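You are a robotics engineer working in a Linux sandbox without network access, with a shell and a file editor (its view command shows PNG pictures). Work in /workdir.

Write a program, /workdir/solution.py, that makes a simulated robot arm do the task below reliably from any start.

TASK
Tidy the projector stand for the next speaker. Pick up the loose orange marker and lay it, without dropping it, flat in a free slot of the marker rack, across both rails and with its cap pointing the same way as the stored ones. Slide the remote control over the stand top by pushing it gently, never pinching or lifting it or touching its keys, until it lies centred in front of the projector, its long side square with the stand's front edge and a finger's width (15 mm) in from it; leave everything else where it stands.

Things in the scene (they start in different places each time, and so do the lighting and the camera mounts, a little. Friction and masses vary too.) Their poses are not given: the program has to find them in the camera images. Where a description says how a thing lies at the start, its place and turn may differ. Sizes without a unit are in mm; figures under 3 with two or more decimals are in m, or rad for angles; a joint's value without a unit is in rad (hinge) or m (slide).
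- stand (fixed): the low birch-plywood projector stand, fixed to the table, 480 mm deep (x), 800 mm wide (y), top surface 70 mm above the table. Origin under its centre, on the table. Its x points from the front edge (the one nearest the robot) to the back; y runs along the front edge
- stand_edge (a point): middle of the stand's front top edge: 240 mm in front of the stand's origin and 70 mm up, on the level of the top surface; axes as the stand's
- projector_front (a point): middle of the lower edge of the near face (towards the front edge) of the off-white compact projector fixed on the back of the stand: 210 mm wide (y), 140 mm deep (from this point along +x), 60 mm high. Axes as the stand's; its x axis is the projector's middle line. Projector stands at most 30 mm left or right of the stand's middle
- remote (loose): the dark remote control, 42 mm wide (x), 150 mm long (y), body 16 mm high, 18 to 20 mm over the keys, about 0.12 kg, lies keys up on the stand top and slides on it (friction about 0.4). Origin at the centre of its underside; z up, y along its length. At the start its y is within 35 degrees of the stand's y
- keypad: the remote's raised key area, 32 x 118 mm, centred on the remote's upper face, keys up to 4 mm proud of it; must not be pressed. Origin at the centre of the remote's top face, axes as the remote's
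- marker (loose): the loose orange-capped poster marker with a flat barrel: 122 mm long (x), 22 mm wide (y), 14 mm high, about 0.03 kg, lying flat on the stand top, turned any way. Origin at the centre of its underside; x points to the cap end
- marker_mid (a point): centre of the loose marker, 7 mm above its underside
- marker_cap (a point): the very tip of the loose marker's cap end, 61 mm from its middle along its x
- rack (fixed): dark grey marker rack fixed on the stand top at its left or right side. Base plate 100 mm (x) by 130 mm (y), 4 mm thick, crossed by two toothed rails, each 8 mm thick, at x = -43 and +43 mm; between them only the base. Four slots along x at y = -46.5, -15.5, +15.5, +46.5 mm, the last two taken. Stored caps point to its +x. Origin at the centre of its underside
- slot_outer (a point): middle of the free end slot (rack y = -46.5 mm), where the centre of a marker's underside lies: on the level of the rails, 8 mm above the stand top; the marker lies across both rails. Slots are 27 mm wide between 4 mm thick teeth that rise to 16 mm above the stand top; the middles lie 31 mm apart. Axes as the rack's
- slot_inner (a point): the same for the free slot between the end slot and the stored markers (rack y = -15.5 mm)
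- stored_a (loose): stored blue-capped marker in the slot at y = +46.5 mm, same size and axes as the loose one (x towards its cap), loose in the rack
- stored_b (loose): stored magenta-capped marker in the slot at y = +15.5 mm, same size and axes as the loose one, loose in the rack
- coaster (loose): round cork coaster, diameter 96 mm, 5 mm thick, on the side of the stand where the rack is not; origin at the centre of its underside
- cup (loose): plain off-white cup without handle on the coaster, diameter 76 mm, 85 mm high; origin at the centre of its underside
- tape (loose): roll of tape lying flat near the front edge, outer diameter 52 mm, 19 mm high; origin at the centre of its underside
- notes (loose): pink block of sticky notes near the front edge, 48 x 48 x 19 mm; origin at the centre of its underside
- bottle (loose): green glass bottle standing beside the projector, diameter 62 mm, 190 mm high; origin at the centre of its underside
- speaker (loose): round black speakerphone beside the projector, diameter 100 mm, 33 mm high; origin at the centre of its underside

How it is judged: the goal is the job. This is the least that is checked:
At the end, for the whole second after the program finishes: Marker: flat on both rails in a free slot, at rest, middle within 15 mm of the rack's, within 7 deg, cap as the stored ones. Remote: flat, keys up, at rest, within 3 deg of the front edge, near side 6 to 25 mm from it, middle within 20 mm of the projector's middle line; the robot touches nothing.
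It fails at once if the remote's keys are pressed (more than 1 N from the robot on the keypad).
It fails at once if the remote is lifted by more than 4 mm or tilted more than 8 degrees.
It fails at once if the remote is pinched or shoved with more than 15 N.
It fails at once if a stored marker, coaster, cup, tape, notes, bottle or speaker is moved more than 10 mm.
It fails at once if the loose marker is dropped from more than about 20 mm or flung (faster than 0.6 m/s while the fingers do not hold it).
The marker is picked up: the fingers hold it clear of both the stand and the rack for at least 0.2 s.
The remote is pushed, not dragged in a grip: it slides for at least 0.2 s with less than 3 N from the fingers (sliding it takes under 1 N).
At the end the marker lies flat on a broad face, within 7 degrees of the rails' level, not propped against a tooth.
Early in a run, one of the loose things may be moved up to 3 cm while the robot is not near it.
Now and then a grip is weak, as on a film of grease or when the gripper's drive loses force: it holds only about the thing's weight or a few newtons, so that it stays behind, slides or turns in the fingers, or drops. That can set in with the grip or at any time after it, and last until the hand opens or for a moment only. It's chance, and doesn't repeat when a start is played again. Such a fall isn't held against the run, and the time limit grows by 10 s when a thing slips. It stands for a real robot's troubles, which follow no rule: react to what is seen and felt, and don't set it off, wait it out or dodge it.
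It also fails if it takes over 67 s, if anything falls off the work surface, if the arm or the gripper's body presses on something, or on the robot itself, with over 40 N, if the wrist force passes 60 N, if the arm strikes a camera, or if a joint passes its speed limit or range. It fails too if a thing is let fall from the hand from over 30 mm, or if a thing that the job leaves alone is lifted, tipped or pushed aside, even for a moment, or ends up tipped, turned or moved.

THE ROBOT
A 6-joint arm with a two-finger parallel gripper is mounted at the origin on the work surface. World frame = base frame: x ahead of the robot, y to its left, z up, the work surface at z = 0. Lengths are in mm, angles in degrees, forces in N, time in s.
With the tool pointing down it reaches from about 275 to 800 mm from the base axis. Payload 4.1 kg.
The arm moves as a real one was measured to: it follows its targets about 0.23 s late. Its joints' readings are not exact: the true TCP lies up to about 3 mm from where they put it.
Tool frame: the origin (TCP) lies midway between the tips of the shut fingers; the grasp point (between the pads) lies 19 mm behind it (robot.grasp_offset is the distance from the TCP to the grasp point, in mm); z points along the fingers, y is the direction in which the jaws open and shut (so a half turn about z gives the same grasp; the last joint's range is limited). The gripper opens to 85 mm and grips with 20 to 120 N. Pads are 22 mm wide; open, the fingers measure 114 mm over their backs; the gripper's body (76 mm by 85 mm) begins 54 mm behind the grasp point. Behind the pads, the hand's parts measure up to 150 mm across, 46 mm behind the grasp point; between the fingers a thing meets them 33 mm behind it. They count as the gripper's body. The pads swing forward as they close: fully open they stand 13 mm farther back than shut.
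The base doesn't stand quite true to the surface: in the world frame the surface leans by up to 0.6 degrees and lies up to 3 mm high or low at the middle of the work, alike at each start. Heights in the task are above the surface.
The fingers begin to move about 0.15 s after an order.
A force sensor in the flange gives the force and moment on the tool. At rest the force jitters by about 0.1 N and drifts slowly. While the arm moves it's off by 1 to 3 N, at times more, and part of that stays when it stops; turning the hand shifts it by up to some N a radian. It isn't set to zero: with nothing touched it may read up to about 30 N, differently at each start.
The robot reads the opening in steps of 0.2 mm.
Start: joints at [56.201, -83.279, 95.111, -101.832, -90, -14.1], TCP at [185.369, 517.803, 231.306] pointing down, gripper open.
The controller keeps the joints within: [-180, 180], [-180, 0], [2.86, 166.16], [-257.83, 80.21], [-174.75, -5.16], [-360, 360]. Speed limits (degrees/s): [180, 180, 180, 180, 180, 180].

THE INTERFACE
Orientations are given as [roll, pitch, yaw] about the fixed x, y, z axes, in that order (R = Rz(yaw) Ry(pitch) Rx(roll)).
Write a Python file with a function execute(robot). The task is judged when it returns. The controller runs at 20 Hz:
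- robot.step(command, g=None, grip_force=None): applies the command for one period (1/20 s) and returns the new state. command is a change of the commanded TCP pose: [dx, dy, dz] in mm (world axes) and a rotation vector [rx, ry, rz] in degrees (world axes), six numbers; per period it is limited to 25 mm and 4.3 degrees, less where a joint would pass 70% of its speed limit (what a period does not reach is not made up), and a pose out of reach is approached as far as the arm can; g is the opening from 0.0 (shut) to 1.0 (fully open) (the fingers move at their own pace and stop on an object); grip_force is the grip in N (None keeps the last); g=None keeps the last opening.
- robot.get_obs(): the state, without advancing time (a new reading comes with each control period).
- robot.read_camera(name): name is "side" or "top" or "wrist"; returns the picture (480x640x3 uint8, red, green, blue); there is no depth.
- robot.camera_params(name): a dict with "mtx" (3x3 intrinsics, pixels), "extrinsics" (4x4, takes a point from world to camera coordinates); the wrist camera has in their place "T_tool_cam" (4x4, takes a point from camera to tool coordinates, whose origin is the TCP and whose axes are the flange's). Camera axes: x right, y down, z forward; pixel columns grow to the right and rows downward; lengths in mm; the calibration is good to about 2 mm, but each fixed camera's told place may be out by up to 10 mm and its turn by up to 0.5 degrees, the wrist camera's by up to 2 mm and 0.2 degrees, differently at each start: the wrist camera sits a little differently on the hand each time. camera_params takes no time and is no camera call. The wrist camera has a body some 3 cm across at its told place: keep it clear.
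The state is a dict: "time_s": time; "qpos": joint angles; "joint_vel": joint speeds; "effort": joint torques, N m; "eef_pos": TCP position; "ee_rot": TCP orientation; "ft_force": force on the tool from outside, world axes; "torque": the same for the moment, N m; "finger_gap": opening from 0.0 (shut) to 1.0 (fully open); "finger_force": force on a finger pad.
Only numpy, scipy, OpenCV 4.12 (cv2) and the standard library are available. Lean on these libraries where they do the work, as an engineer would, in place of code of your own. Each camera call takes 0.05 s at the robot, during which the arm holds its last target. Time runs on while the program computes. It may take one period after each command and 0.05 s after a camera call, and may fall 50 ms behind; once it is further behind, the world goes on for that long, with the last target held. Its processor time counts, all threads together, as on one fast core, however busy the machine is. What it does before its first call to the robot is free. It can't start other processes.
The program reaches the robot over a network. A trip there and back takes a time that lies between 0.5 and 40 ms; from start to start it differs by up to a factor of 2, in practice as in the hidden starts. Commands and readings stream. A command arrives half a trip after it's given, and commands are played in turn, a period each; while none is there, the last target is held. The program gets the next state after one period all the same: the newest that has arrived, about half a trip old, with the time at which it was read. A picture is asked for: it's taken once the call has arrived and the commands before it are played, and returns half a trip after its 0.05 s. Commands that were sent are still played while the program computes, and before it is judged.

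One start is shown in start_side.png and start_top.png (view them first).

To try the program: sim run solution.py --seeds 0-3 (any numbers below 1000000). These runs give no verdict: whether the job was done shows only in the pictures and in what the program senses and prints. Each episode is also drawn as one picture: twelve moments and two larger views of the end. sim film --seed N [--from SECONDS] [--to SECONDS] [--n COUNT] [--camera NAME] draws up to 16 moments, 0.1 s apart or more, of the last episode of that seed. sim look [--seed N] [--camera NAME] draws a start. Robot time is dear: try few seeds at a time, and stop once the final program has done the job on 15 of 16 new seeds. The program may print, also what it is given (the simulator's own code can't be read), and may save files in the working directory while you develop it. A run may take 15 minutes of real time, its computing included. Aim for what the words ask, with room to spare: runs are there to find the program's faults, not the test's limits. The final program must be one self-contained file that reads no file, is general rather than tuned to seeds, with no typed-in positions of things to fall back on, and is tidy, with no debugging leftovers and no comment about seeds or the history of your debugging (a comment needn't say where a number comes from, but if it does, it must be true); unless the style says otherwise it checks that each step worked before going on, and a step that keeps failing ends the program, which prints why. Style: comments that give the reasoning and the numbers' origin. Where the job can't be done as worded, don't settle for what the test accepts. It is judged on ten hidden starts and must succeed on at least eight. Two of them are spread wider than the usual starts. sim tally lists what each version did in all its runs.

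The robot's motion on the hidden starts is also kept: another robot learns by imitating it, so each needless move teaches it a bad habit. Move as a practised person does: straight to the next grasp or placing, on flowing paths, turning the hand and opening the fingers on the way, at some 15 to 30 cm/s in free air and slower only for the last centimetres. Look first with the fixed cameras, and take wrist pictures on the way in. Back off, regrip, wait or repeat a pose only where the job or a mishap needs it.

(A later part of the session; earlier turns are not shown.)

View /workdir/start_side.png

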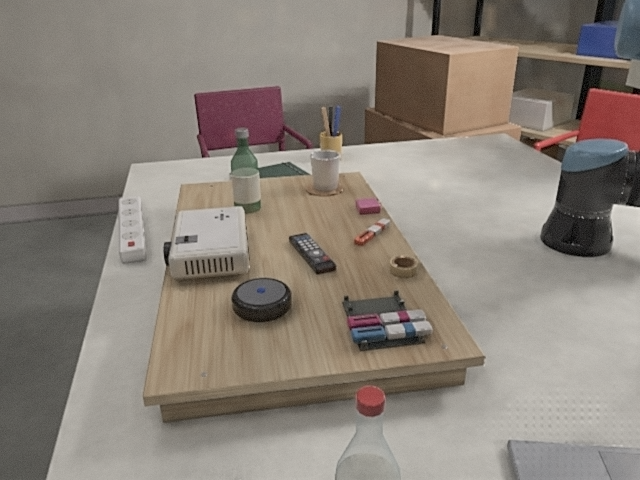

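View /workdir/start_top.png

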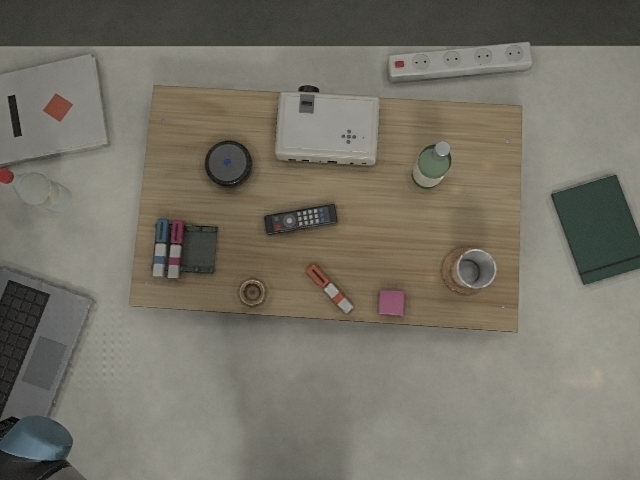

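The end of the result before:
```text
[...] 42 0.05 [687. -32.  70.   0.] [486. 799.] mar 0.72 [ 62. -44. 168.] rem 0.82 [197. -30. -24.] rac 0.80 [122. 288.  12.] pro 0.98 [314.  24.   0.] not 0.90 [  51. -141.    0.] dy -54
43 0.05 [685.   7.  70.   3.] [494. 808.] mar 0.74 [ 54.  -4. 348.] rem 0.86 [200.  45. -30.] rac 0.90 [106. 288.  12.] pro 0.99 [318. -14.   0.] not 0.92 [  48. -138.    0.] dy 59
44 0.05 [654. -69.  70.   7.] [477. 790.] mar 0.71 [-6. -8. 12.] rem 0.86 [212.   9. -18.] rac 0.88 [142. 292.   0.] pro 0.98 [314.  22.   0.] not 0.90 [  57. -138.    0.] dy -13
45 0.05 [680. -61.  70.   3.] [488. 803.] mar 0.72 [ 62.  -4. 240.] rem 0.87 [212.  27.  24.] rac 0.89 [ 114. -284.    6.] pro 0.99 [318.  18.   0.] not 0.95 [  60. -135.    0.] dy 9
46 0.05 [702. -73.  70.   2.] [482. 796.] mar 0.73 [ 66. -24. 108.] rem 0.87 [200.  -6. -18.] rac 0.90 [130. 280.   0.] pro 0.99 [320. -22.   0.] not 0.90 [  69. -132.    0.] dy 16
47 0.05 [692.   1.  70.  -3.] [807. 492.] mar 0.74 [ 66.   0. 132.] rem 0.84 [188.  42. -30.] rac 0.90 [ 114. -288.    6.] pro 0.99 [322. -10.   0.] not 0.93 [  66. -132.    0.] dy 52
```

```bash
cd /workdir; sed -i "s/('grey',rect(-19,11,-11,11),1)\])/('grey',rect(-19,11,-11,11),1),('wood',rect(-61,61,15,22),.5),('wood',rect(-61,61,-22,-15),.5)])/; s/('orange',rect(-33,-19,-11,11),1)/('orange',rect(-33,-19,-11,11),1.5)/" p1.py; python3 t1.py | awk '{print $1,$10,$11,$12,$13,$14,$15,$16}' | sed -n '9p;10p;40p;45p'
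cat p1.py > probe2.py; cat >> probe2.py <<'E'
import pickle,os
def execute(robot):
    o=robot.get_obs(); P={n:robot.camera_params(n) for n in ('top','side','wrist')}
    D={'P':P,'top':robot.read_camera('top'),'w':[],'log':[]}
    S=survey(View(D['top'],P['top']['mtx'],P['top']['extrinsics'])); D['S']=S
    cur=np.r_[o['eef_pos'],o['ee_rot'][2]]
    def snap():
        a=robot.get_obs(); im=robot.read_camera('wrist'); b=robot.get_obs(); D['w'].append((im,a,b)); D['log'].append(b)
    def go(t,T,g=None,at=(),settle=9):
        nonlocal cur
        t=np.array(t,float); d=t-cur; d[3]=(d[3]+180)%360-180; n=int(max(T,abs(d[3])/48)*20); s0=0
        for i in range(1,n+settle+1):
            u=min(1,i/n); s=u*u*(3-2*u); e=d*(s-s0); s0=s
            D['log'].append(robot.step([*e[:3],0,0,e[3]],g=g))
            if i in at: snap()
        cur=cur+d; snap()
    def over(p,loc,dy=180): return np.r_[place(p,loc),p[3]+dy]
    m,r,e=S['marker'][1],S['rack'][1],S['remote'][1]
    go(over(m,[0,0,110]),2.2,0.5)
    go(over(m,[0,0,60]),.6)
    go(over(m,[0,0,35]),.5)
    go(over(m,[0,50,90]),.6)
    go(over(m,[0,-50,90]),.8,at=(8,12,15))
    go(over(m,[0,50,90]),.8,at=(8,12,15))
    go(over(r,[0,-46.5,90]),2,0.26)
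    go(over(r,[0,-46.5,55]),.6)
    go(over(r,[0,-46.5,35]),.5)
    D['top2']=robot.read_camera('top'); D['side2']=robot.read_camera('side')
    go(over(r,[0,-46.5,90]),.5,1)
    go(over(e,[45,0,80]),2)
    go(over(e,[45,0,30]),.7)
    pickle.dump(D,open('d/p2_%d.pkl'%len(os.listdir('d')),'wb'))
E
sim run probe2.py --seeds 1; ls d;  python3 -c "
import cv2,numpy as np,pickle
D=pickle.load(open('d/p2_1.pkl','rb'))
w=[x[0][...,::-1] for x in D['w']]; print(len(w))
for x in D['w']: print(x[1]['time_s'],x[2]['time_s'])
w=[w[i] for i in (0,1,2,5,12,13,14,16,17)]
cv2.imwrite('m.png',np.vstack([np.hstack(w[k:k+3]) for k in (0,3,6)]))"
```

View /workdir/m.png

```text
8 0.76 [ 62. -4. 180.] rem 0.86
9 0.73 [ 62. -24. 168.] rem 0.83
39 0.73 [ 66. 16. 192.] rem 0.85
44 0.74 [ 70. -4. 180.] rem 0.86
seed 1: ran (20.77 s)
  peaks (forces smoothed over 0.04 s; joint_speed as a share of its limit): {'wrist_N': 0.7, 'joint_speed': 0.47}
seed 1 drawn, picture: /workdir/pics/film_2_1.png
1 run
p2_1.pkl
probe_0.pkl
18
2.7083 2.7667
3.8167 3.875
4.825 4.8917
5.9417 6.0
6.4 6.4583
6.6583 6.725
6.875 6.9417
7.4417 7.5
7.9 7.9583
8.1583 8.225
8.375 8.4333
8.9333 8.9917
12.4417 12.5083
13.5583 13.6167
14.5667 14.625
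15.6833 15.7417
18.1917 18.2583
19.4083 19.4667
```

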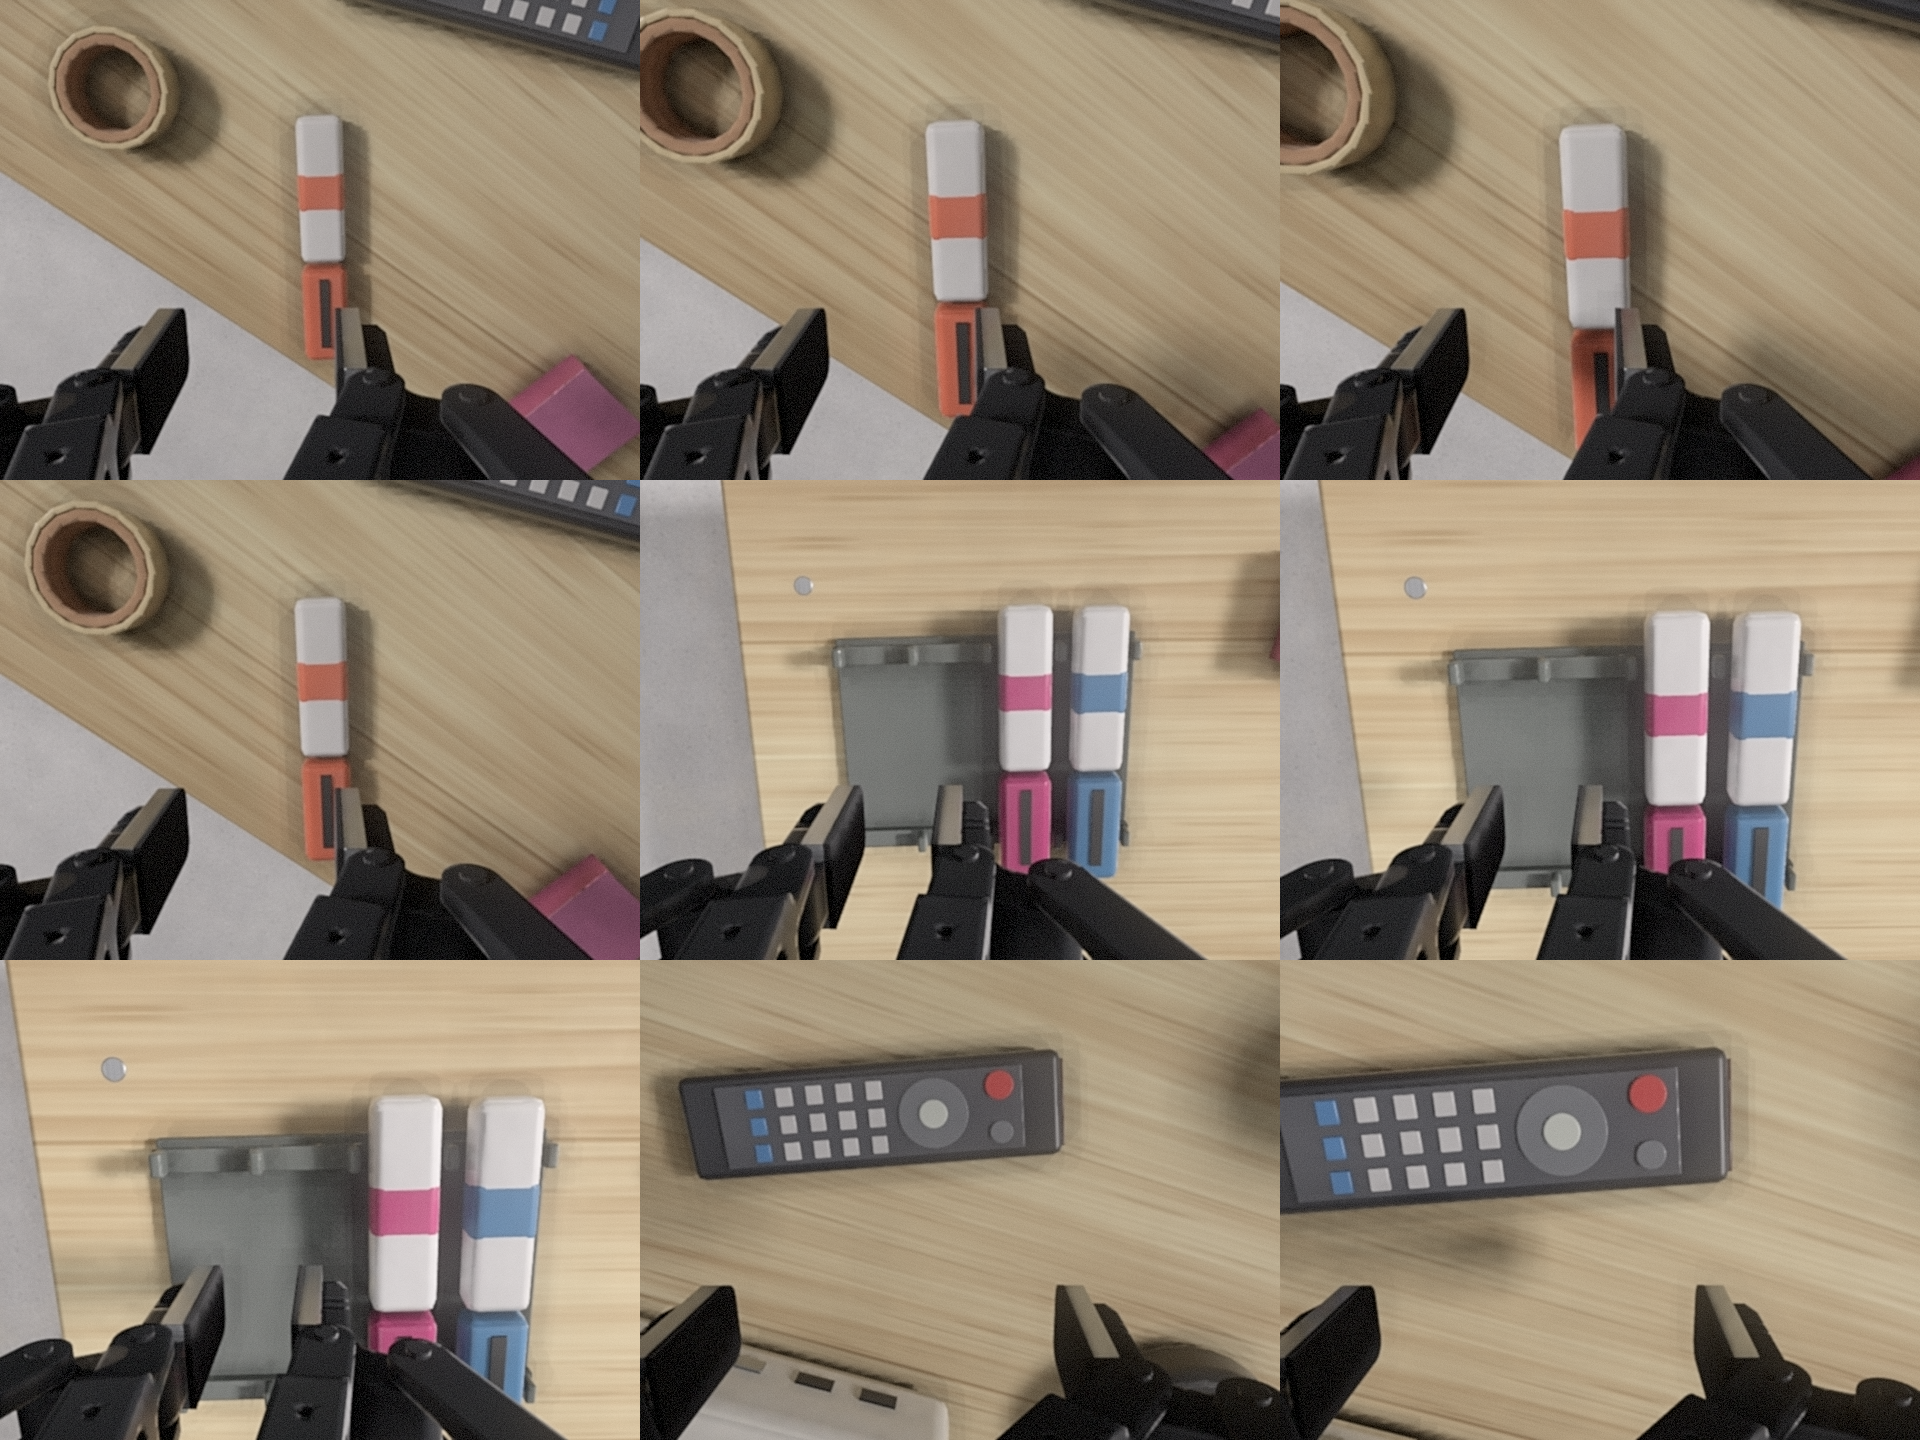

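```bash
cd /workdir; python3 -c "
import cv2,numpy as np,pickle
D=pickle.load(open('d/p2_1.pkl','rb'))
w=[x[0][...,::-1] for x in D['w']]
z=lambda im,x,y:cv2.resize(im[y:y+200,x:x+240],None,fx=4,fy=4,interpolation=cv2.INTER_CUBIC)
cv2.imwrite('m.png',np.vstack([np.hstack([z(w[14],140,140),z(w[14],380,140)]),np.hstack([z(w[12],170,200),z(w[17],260,60)])]))
cv2.imwrite('m2.png',np.hstack([D['top2'],D['side2']])[...,::-1])"
```

View /workdir/m.png

View /workdir/m2.png

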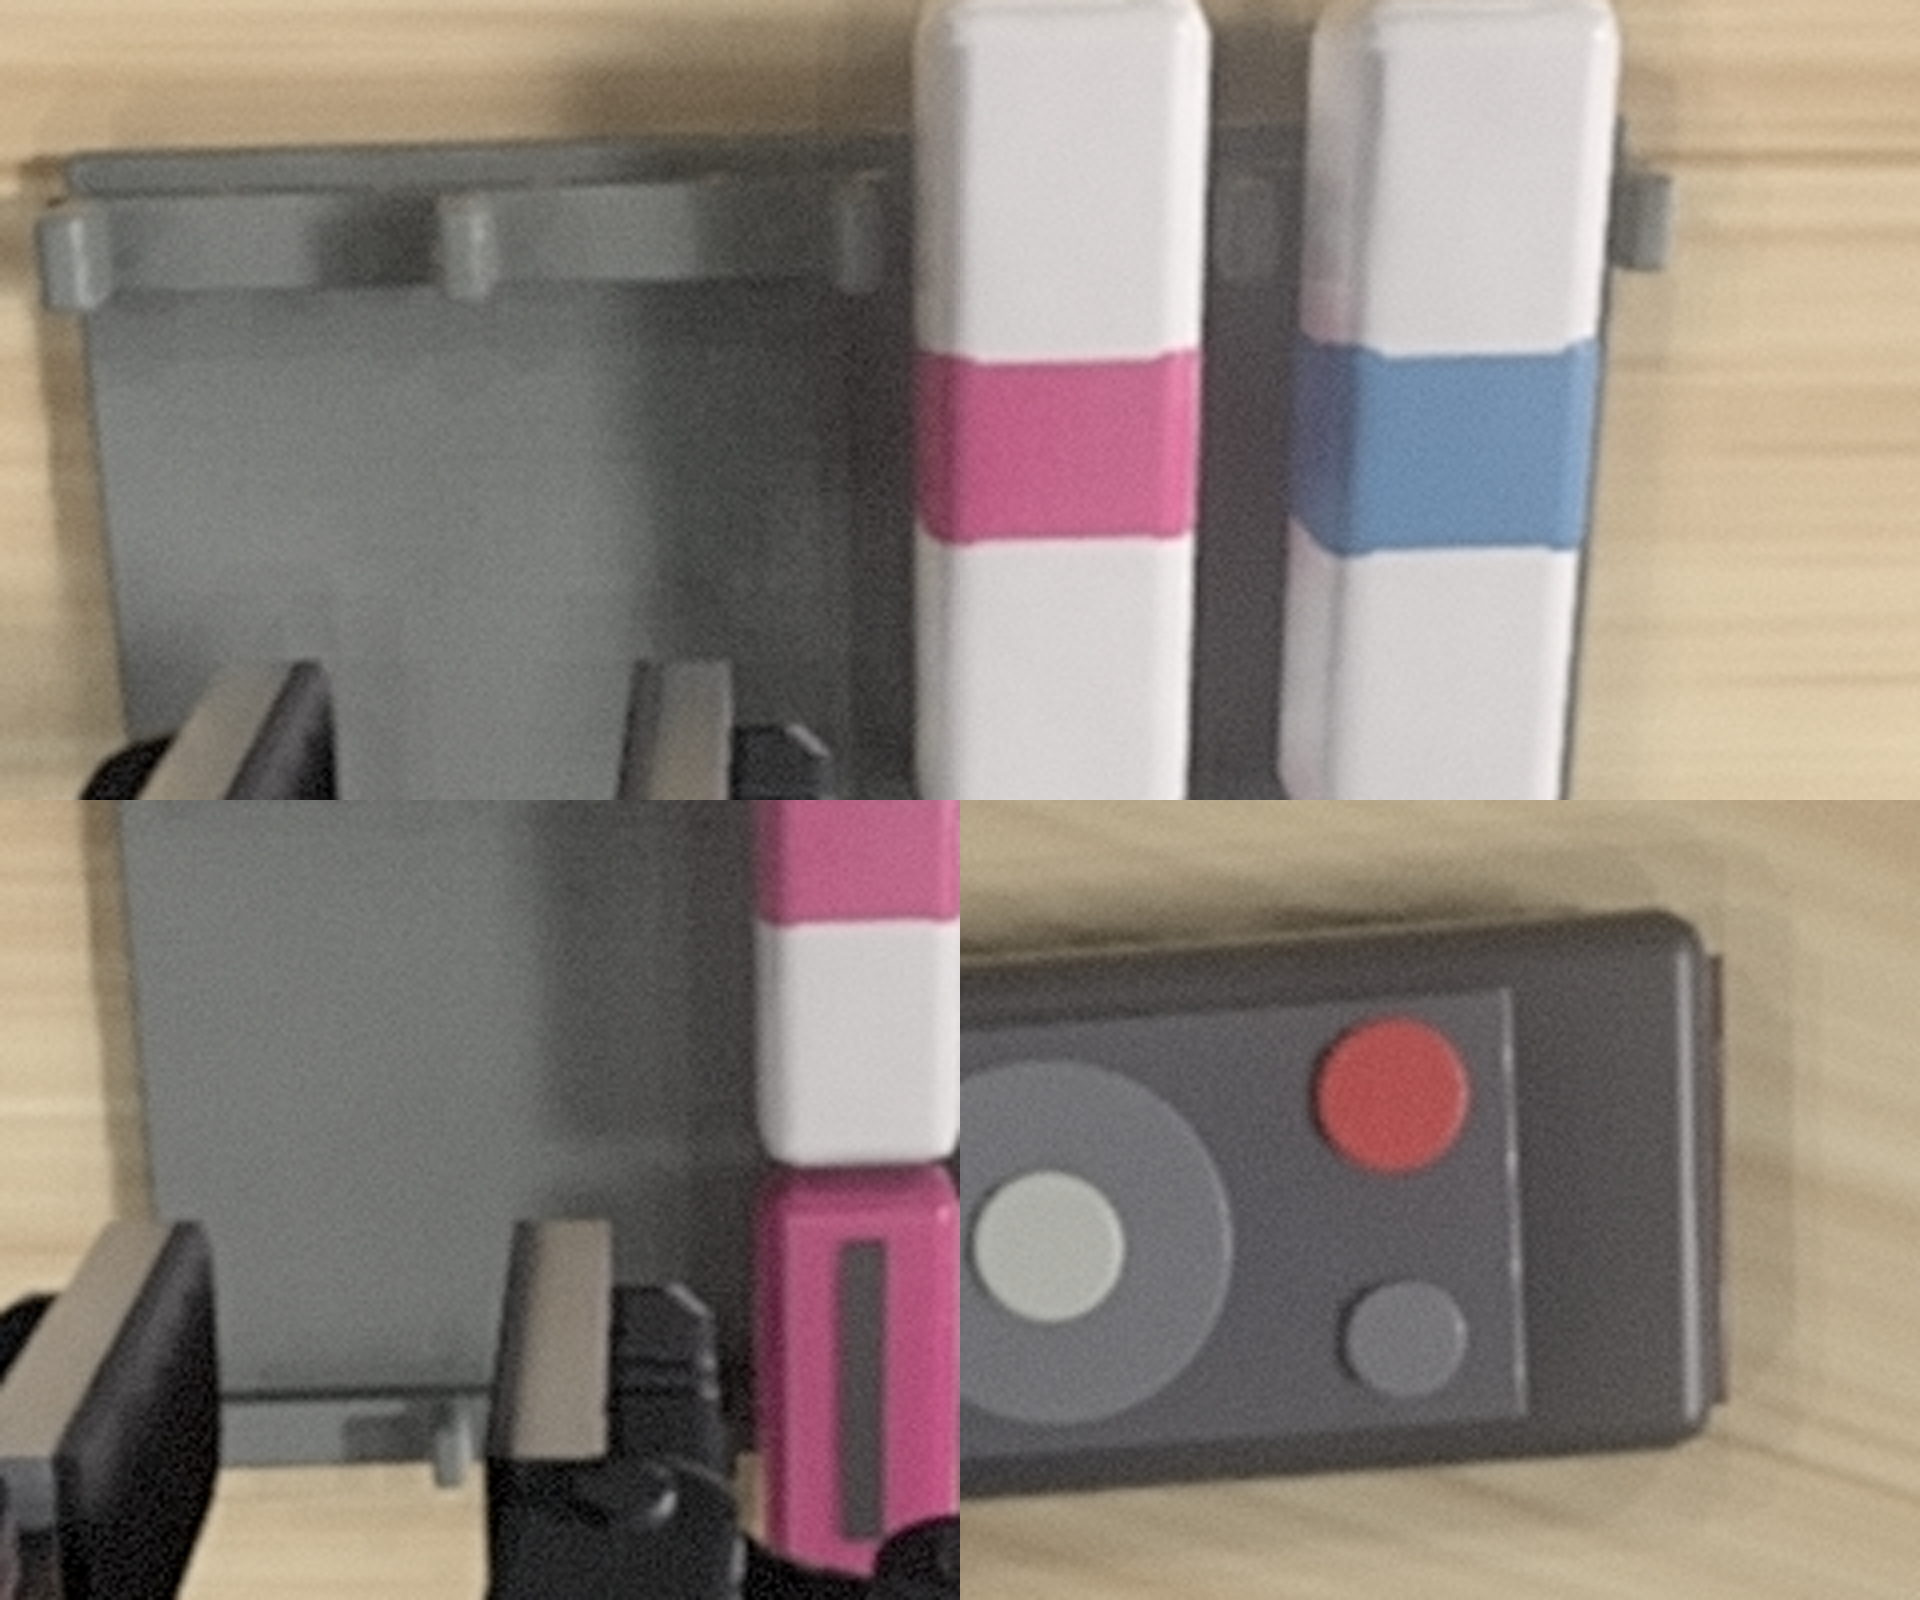

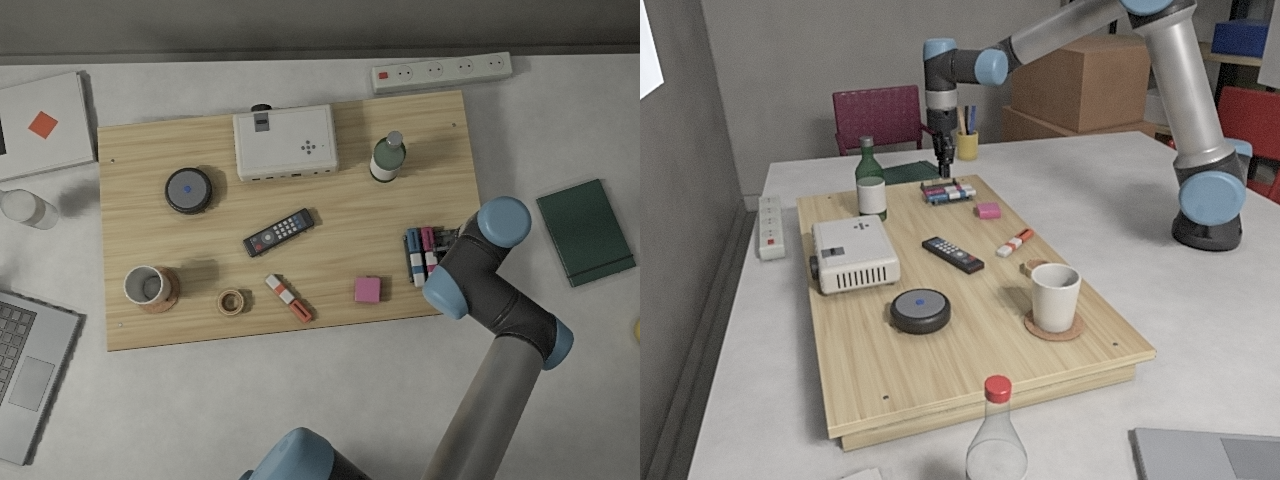

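```bash
cd /workdir; cat > p2.py <<'E'
from p1 import *
import itertools
DIRS=np.array([d for d in itertools.product((-1,0,1),repeat=3) if any(d)],float)
def box(x0,x1,y0,y1,z0,z1,r=0.):
    lo,hi=np.array([x0,y0,z0])+r,np.array([x1,y1,z1])-r
    sg=np.array(list(itertools.product((-1,1),repeat=3)),float)
    core=np.where(sg<0,lo,hi)
    if not r: return core
    d=np.array([v for v in itertools.product((0,.5,1),repeat=3) if max(v)==1]); d=d/np.linalg.norm(d,axis=1)[:,None]
    return (core[:,None]+r*sg[:,None]*d).reshape(-1,3)
MARKER['parts']=[box(-61,61,-11,11,0,14,3)]
REMOTE['parts']=[box(-21,21,-75,75,0,16,3)]
RACK['parts']=[box(-50,50,-65,65,0,4,1)]+[box(x-4,x+4,-64,64,4,8) for x in(-43,43)]
RACK['hide']=[box(x-5,x+5,y-3,y+3,4,17) for x in(-43,43) for y in range(-62,63,31)]+[box(-66,66,y-13,y+13,8,22,3) for y in(15.5,46.5)]
def hull(v,pts):
    uv=v.project(pts).astype(np.float32); i=cv2.convexHull(uv,returnPoints=False)[:,0]; return i,uv[i]
def edges(v,T,pose,reach,blind,dbg=None):
    hs=[hull(v,place(pose,p)) for p in T['parts']]
    pts,nrm=[],[]
    for k,(part,(idx,uv)) in enumerate(zip(T['parts'],hs)):
        for a in range(len(idx)):
            b=(a+1)%len(idx); d=uv[b]-uv[a]; L=np.hypot(*d)
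            if L<10: continue
            n=int(min(L/4,60)); s=((np.arange(n)+.5)/n)[:,None]
            p=part[idx[a]]*(1-s)+part[idx[b]]*s
            q=v.project(place(pose,p)); keep=np.ones(n,bool)
            for j,(_,o) in enumerate(hs):
                if j!=k: keep&=[cv2.pointPolygonTest(o,tuple(x),False)<0 for x in q]
            pts.append(p[keep]); nrm.append(np.tile([d[1]/L,-d[0]/L],(keep.sum(),1)))
    pts,nrm=np.vstack(pts),np.vstack(nrm); uv=v.project(place(pose,pts))
    mask=blind.copy()
    for p in T.get('hide',()): cv2.fillConvexPoly(mask,np.int32(hull(v,place(pose,p))[1]),1)
    s=np.arange(-reach-6,reach+7,dtype=np.float32)
    g=np.float32(uv[:,None]+nrm[:,None]*s[:,None])
    prof=lambda m,**k:cv2.remap(m,g[...,0],g[...,1],cv2.INTER_LINEAR,**k)
    wood,luma,hid=prof(v.maps['wood']),prof(v.luma),prof(mask,borderValue=1)
    step=cv2.filter2D(wood,-1,np.float32([[-1,-1,-1,-1,-1,0,1,1,1,1,1]])/5)[:,6:-6]
    k=step.argmax(1)+6; row=np.arange(len(k))
    ok=(step.max(1)>0.45)&(hid[row,k]==0)&(hid[row,k-3]==0)&(hid[row,k+3]==0)
    gr=np.abs(np.gradient(cv2.GaussianBlur(luma,(1,3),0),axis=1))
    w=(gr+8*np.maximum(np.gradient(wood,axis=1),0))*np.exp(-.5*((s-s[k][:,None])/2.5)**2)
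    j=w.argmax(1).clip(1,len(s)-2); a,b,c=w[row,j-1],w[row,j],w[row,j+1]
    off=s[j]+.5*(a-c)/np.minimum(a-2*b+c,-1e-6)
    e=uv+nrm*off[:,None]
    line=np.c_[nrm,-(nrm*e).sum(1)]; pl=line@v.P; pl/=np.linalg.norm(pl[:,:3],axis=1)[:,None]
    if dbg is not None: dbg[:]=[uv[ok],e[ok]]
    return pts[ok],pl[ok]
def solve(pts,pl,prior,sig,x0):
    def f(x): return np.r_[((place(x,pts)*pl[:,:3]).sum(1)+pl[:,3]),(x-prior)/sig]
    r=least_squares(f,x0,loss='cauchy',f_scale=0.5,max_nfev=15,xtol=1e-5); return r.x,r.fun[:-4]
def wview(im,o,P):
    T=np.eye(4); T[:3,:3]=Rotation.from_euler('xyz',o['ee_rot'],degrees=True).as_matrix(); T[:3,3]=o['eef_pos']
    v=View(im,P['mtx'],np.linalg.inv(T@P['T_tool_cam']))
    b=np.zeros((480,640),np.uint8); gap=o['finger_gap']*85
    back=56.9-np.sqrt(57.15**2-(gap/2-4.9)**2)
    for s in(1,-1):
        for bx in (box(-13,13,gap/2-2,gap/2+10,-45-back,2-back),box(-16,16,gap/2,gap/2+17,-60-back,-25-back),box(-21,21,0,72,-90,-42-back)):
            p=bx*[1,s,1]; cv2.fillConvexPoly(b,np.int32(hull(v,p@T[:3,:3].T+T[:3,3])[1]),1)
    return v,b
E
cat > t2.py <<'E'
from p2 import *
import pickle,time
np.set_printoptions(precision=2,suppress=True,linewidth=200)
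D=pickle.load(open('d/p2_1.pkl','rb')); S=D['S']; out=[]
for i,(im,a,o) in enumerate(D['w']):
    if i==15: continue
    T,k=(MARKER,'marker') if i<12 else (RACK,'rack') if i<16 else (REMOTE,'remote')
    t=time.time(); v,b=wview(im,o,D['P']['wrist']); t1=time.time()
    sc,p=search(v,T,S[k][1],(40,40),range(-8,9,4),2); p0=p.copy(); d=[]; t2=time.time()
    for reach in(12,5):
        pts,pl=edges(v,T,p,reach,b,d); p,r=solve(pts,pl,p0,np.array([20,20,10,20.]),p)
    j=max(j for j,l in enumerate(D['log']) if l is o); L=D['log']; vel=(L[min(j+1,len(L)-1)]['eef_pos']-a['eef_pos'])/(L[min(j+1,len(L)-1)]['time_s']-a['time_s'])
    print(i,'%.2f'%sc,p,len(r),'%.2f'%np.median(abs(r)),vel,o['eef_pos']-a['eef_pos'],o['time_s']-a['time_s'],np.array([t1-t,t2-t1,time.time()-t2])*1e3)
    q=im[...,::-1].copy(); q[b>0]//=2; q[b>0,0]+=60
    for u,e in zip(*d): cv2.circle(q,tuple(np.int32(e+.5)),1,(0,255,0),-1)
    out.append(q)
w=[out[i] for i in (0,2,5,12,14,16)]
cv2.imwrite('m.png',np.vstack([np.hstack(w[k:k+3]) for k in (0,3)]))
E
python3 t2.py
```

View /workdir/m.png

```text
0 0.78 [480.9   53.22  65.19 222.73] 97 0.16 [ 1.37 -2.3  -0.26] [ 0.08 -0.16 -0.03] 0.05840000000000023 [19.75 13.4  12.85]
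1 0.72 [480.87  53.26  64.33 223.06] 82 0.11 [-0.1  -0.02 -2.66] [-0.01 -0.   -0.19] 0.05830000000000002 [10.83 10.62  7.26]
2 0.68 [480.93  53.25  64.97 223.19] 72 0.11 [ 0.09  0.02 -1.4 ] [ 0.02  0.   -0.1 ] 0.06669999999999998 [7.38 9.93 6.99]
3 0.84 [479.45  53.93  60.66 223.78] 94 0.36 [ 1.55 -1.76  2.83] [ 0.09 -0.12  0.2 ] 0.05830000000000002 [ 7.46 11.49  7.93]
4 0.84 [475.15  59.25  60.67 222.88] 105 0.21 [-88.49 103.14   0.6 ] [-5.04  5.88  0.03] 0.05830000000000002 [ 9.07 10.56  7.04]
5 0.74 [475.03  59.93  64.53 222.8 ] 93 0.19 [-94.16 108.16   0.02] [-6.44  7.41  0.  ] 0.06669999999999998 [ 7.74 11.57  6.03]
6 0.74 [477.65  57.07  63.18 223.34] 91 0.14 [-61.76  69.62  -0.32] [-4.39  4.96 -0.02] 0.06669999999999998 [ 6.7  10.56  6.44]
7 0.84 [482.03  52.37  62.08 223.24] 102 0.20 [-1.07  1.18 -0.15] [-0.08  0.09 -0.03] 0.05830000000000002 [ 7.49 10.49  6.93]
8 0.76 [486.15  47.65  63.38 223.42] 94 0.19 [  89.92 -100.95    0.38] [ 5.12 -5.73  0.02] 0.05830000000000002 [ 7.8  10.55  6.51]
9 0.78 [486.45  46.88  64.96 222.83] 93 0.20 [  94.45 -107.6     0.19] [ 6.48 -7.33  0.03] 0.0666999999999991 [ 6.72 10.44  8.45]
10 0.83 [483.13  50.03  61.48 222.99] 104 0.19 [ 61.98 -71.78  -0.01] [ 3.84 -4.43  0.01] 0.05829999999999913 [ 7.09 11.2   7.95]
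11 0.84 [479.91  53.67  62.08 224.03] 93 0.34 [ 1.2  -1.27  0.07] [ 0.07 -0.1  -0.  ] 0.058400000000000674 [ 9.07 11.47  9.75]
12 0.83 [ 568.22 -256.89   71.69    6.36] 56 0.09 [ 0.24 -0.73 -0.03] [ 0.01 -0.06 -0.02] 0.06659999999999933 [ 7.44 18.27 11.72]
13 0.75 [ 568.11 -256.22   71.23    6.45] 51 0.13 [-0.02  0.18 -1.7 ] [-0.01  0.   -0.13] 0.058400000000000674 [ 7.75 17.62 11.41]
14 0.70 [ 568.13 -256.26   71.59    6.37] 51 0.20 [ 0.07 -0.03 -0.76] [ 0.02  0.01 -0.07] 0.05829999999999913 [ 8.55 16.12 10.93]
16 0.92 [621.86  73.46  68.08  27.89] 167 0.45 [ 0.48  2.28 -0.11] [ 0.04  0.18 -0.01] 0.06659999999999755 [ 7.4  10.05  7.86]
17 0.81 [619.29  79.74  63.17  27.5 ] 120 0.05 [ 0.08 -0.21 -2.36] [ 0.   -0.01 -0.14] 0.0583999999999989 [9.22 8.53 7.55]
```

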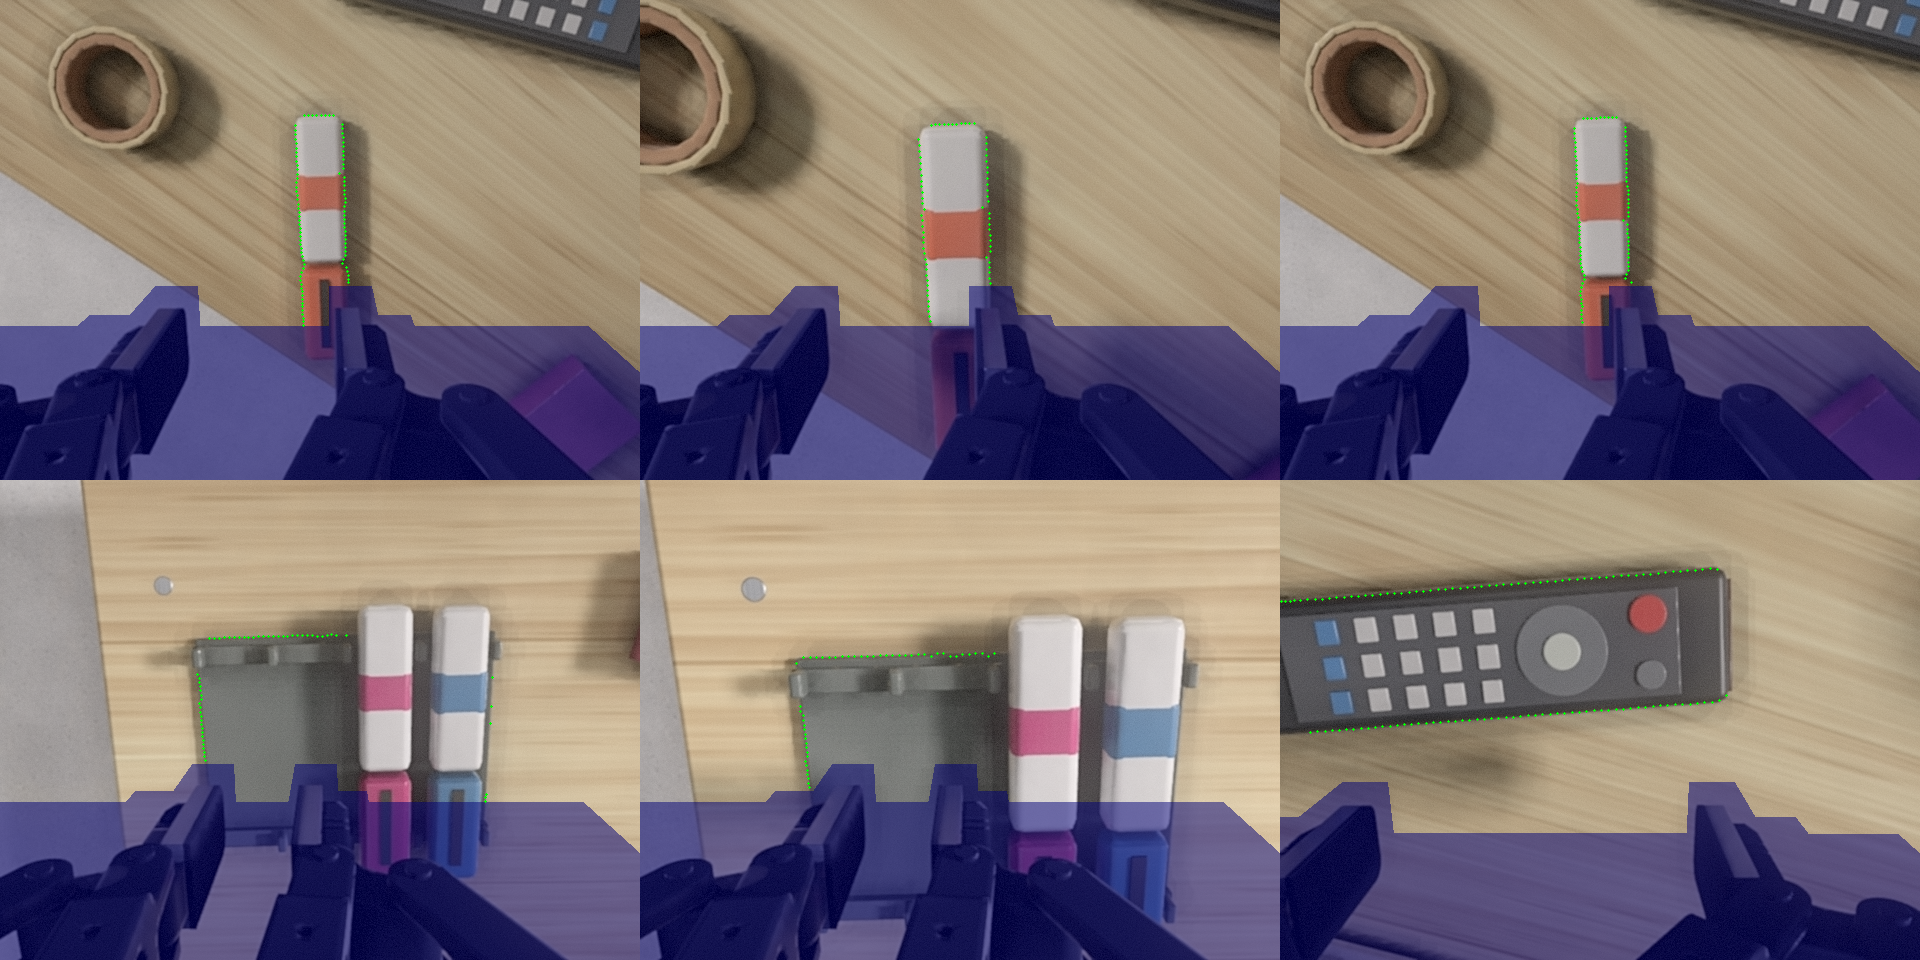

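```bash
cd /workdir; cat > t3.py <<'E'
from p2 import *
import pickle
out=[]
for f,ii in(('d/probe_0.pkl',(0,3)),('d/p2_1.pkl',(16,12))):
    D=pickle.load(open(f,'rb')); P=D['P']['wrist']; print(P)
    for i in ii:
        im,o=D['w'][i][:2]; gap=o['finger_gap']*85; back=(56.9-np.sqrt(57.15**2-(gap/2-4.9)**2))*13/13.9
        v=View(im,P['mtx'],np.linalg.inv(P['T_tool_cam']))
        q=cv2.resize(np.uint8(255*(im[...,::-1]/255.)**.5),None,fx=2,fy=2)
        for s in(1,-1):
            b=box(-11,11,s*gap/2,s*(gap/2+7),-37.5-back,-back); u=v.project(b)*2+.5
            for a in range(8):
                for c in(1,2,4): cv2.line(q,tuple(np.int32(u[a])),tuple(np.int32(u[a^c])),(0,255,0),1)
        out.append(q[520:,:1000])
cv2.imwrite('m.png',np.vstack([np.hstack(out[:2]),np.hstack(out[2:])]))
E
python3 t3.py
```

View /workdir/m.png

```text
{'mtx': array([[527.16797971,   0.        , 327.94338984],
       [  0.        , 527.16797971, 238.76956493],
       [  0.        ,   0.        ,   1.        ]]), 'T_tool_cam': array([[ 2.73694868e-04, -9.63393531e-01, -2.68091083e-01,
         6.72837221e+01],
       [ 9.99999846e-01,  3.93094722e-04, -3.91695558e-04,
         1.87000579e+01],
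       [ 4.82742157e-04, -2.68090934e-01,  9.63393491e-01,
        -1.43354104e+02],
       [ 0.00000000e+00,  0.00000000e+00,  0.00000000e+00,
         1.00000000e+00]])}
{'mtx': array([[527.16797971,   0.        , 327.94338984],
       [  0.        , 527.16797971, 238.76956493],
       [  0.        ,   0.        ,   1.        ]]), 'T_tool_cam': array([[ 2.73694868e-04, -9.63393531e-01, -2.68091083e-01,
         6.72835479e+01],
       [ 9.99999846e-01,  3.93094722e-04, -3.91695558e-04,
         1.87015362e+01],
       [ 4.82742157e-04, -2.68090934e-01,  9.63393491e-01,
        -1.43353039e+02],
       [ 0.00000000e+00,  0.00000000e+00,  0.00000000e+00,
         1.00000000e+00]])}
```

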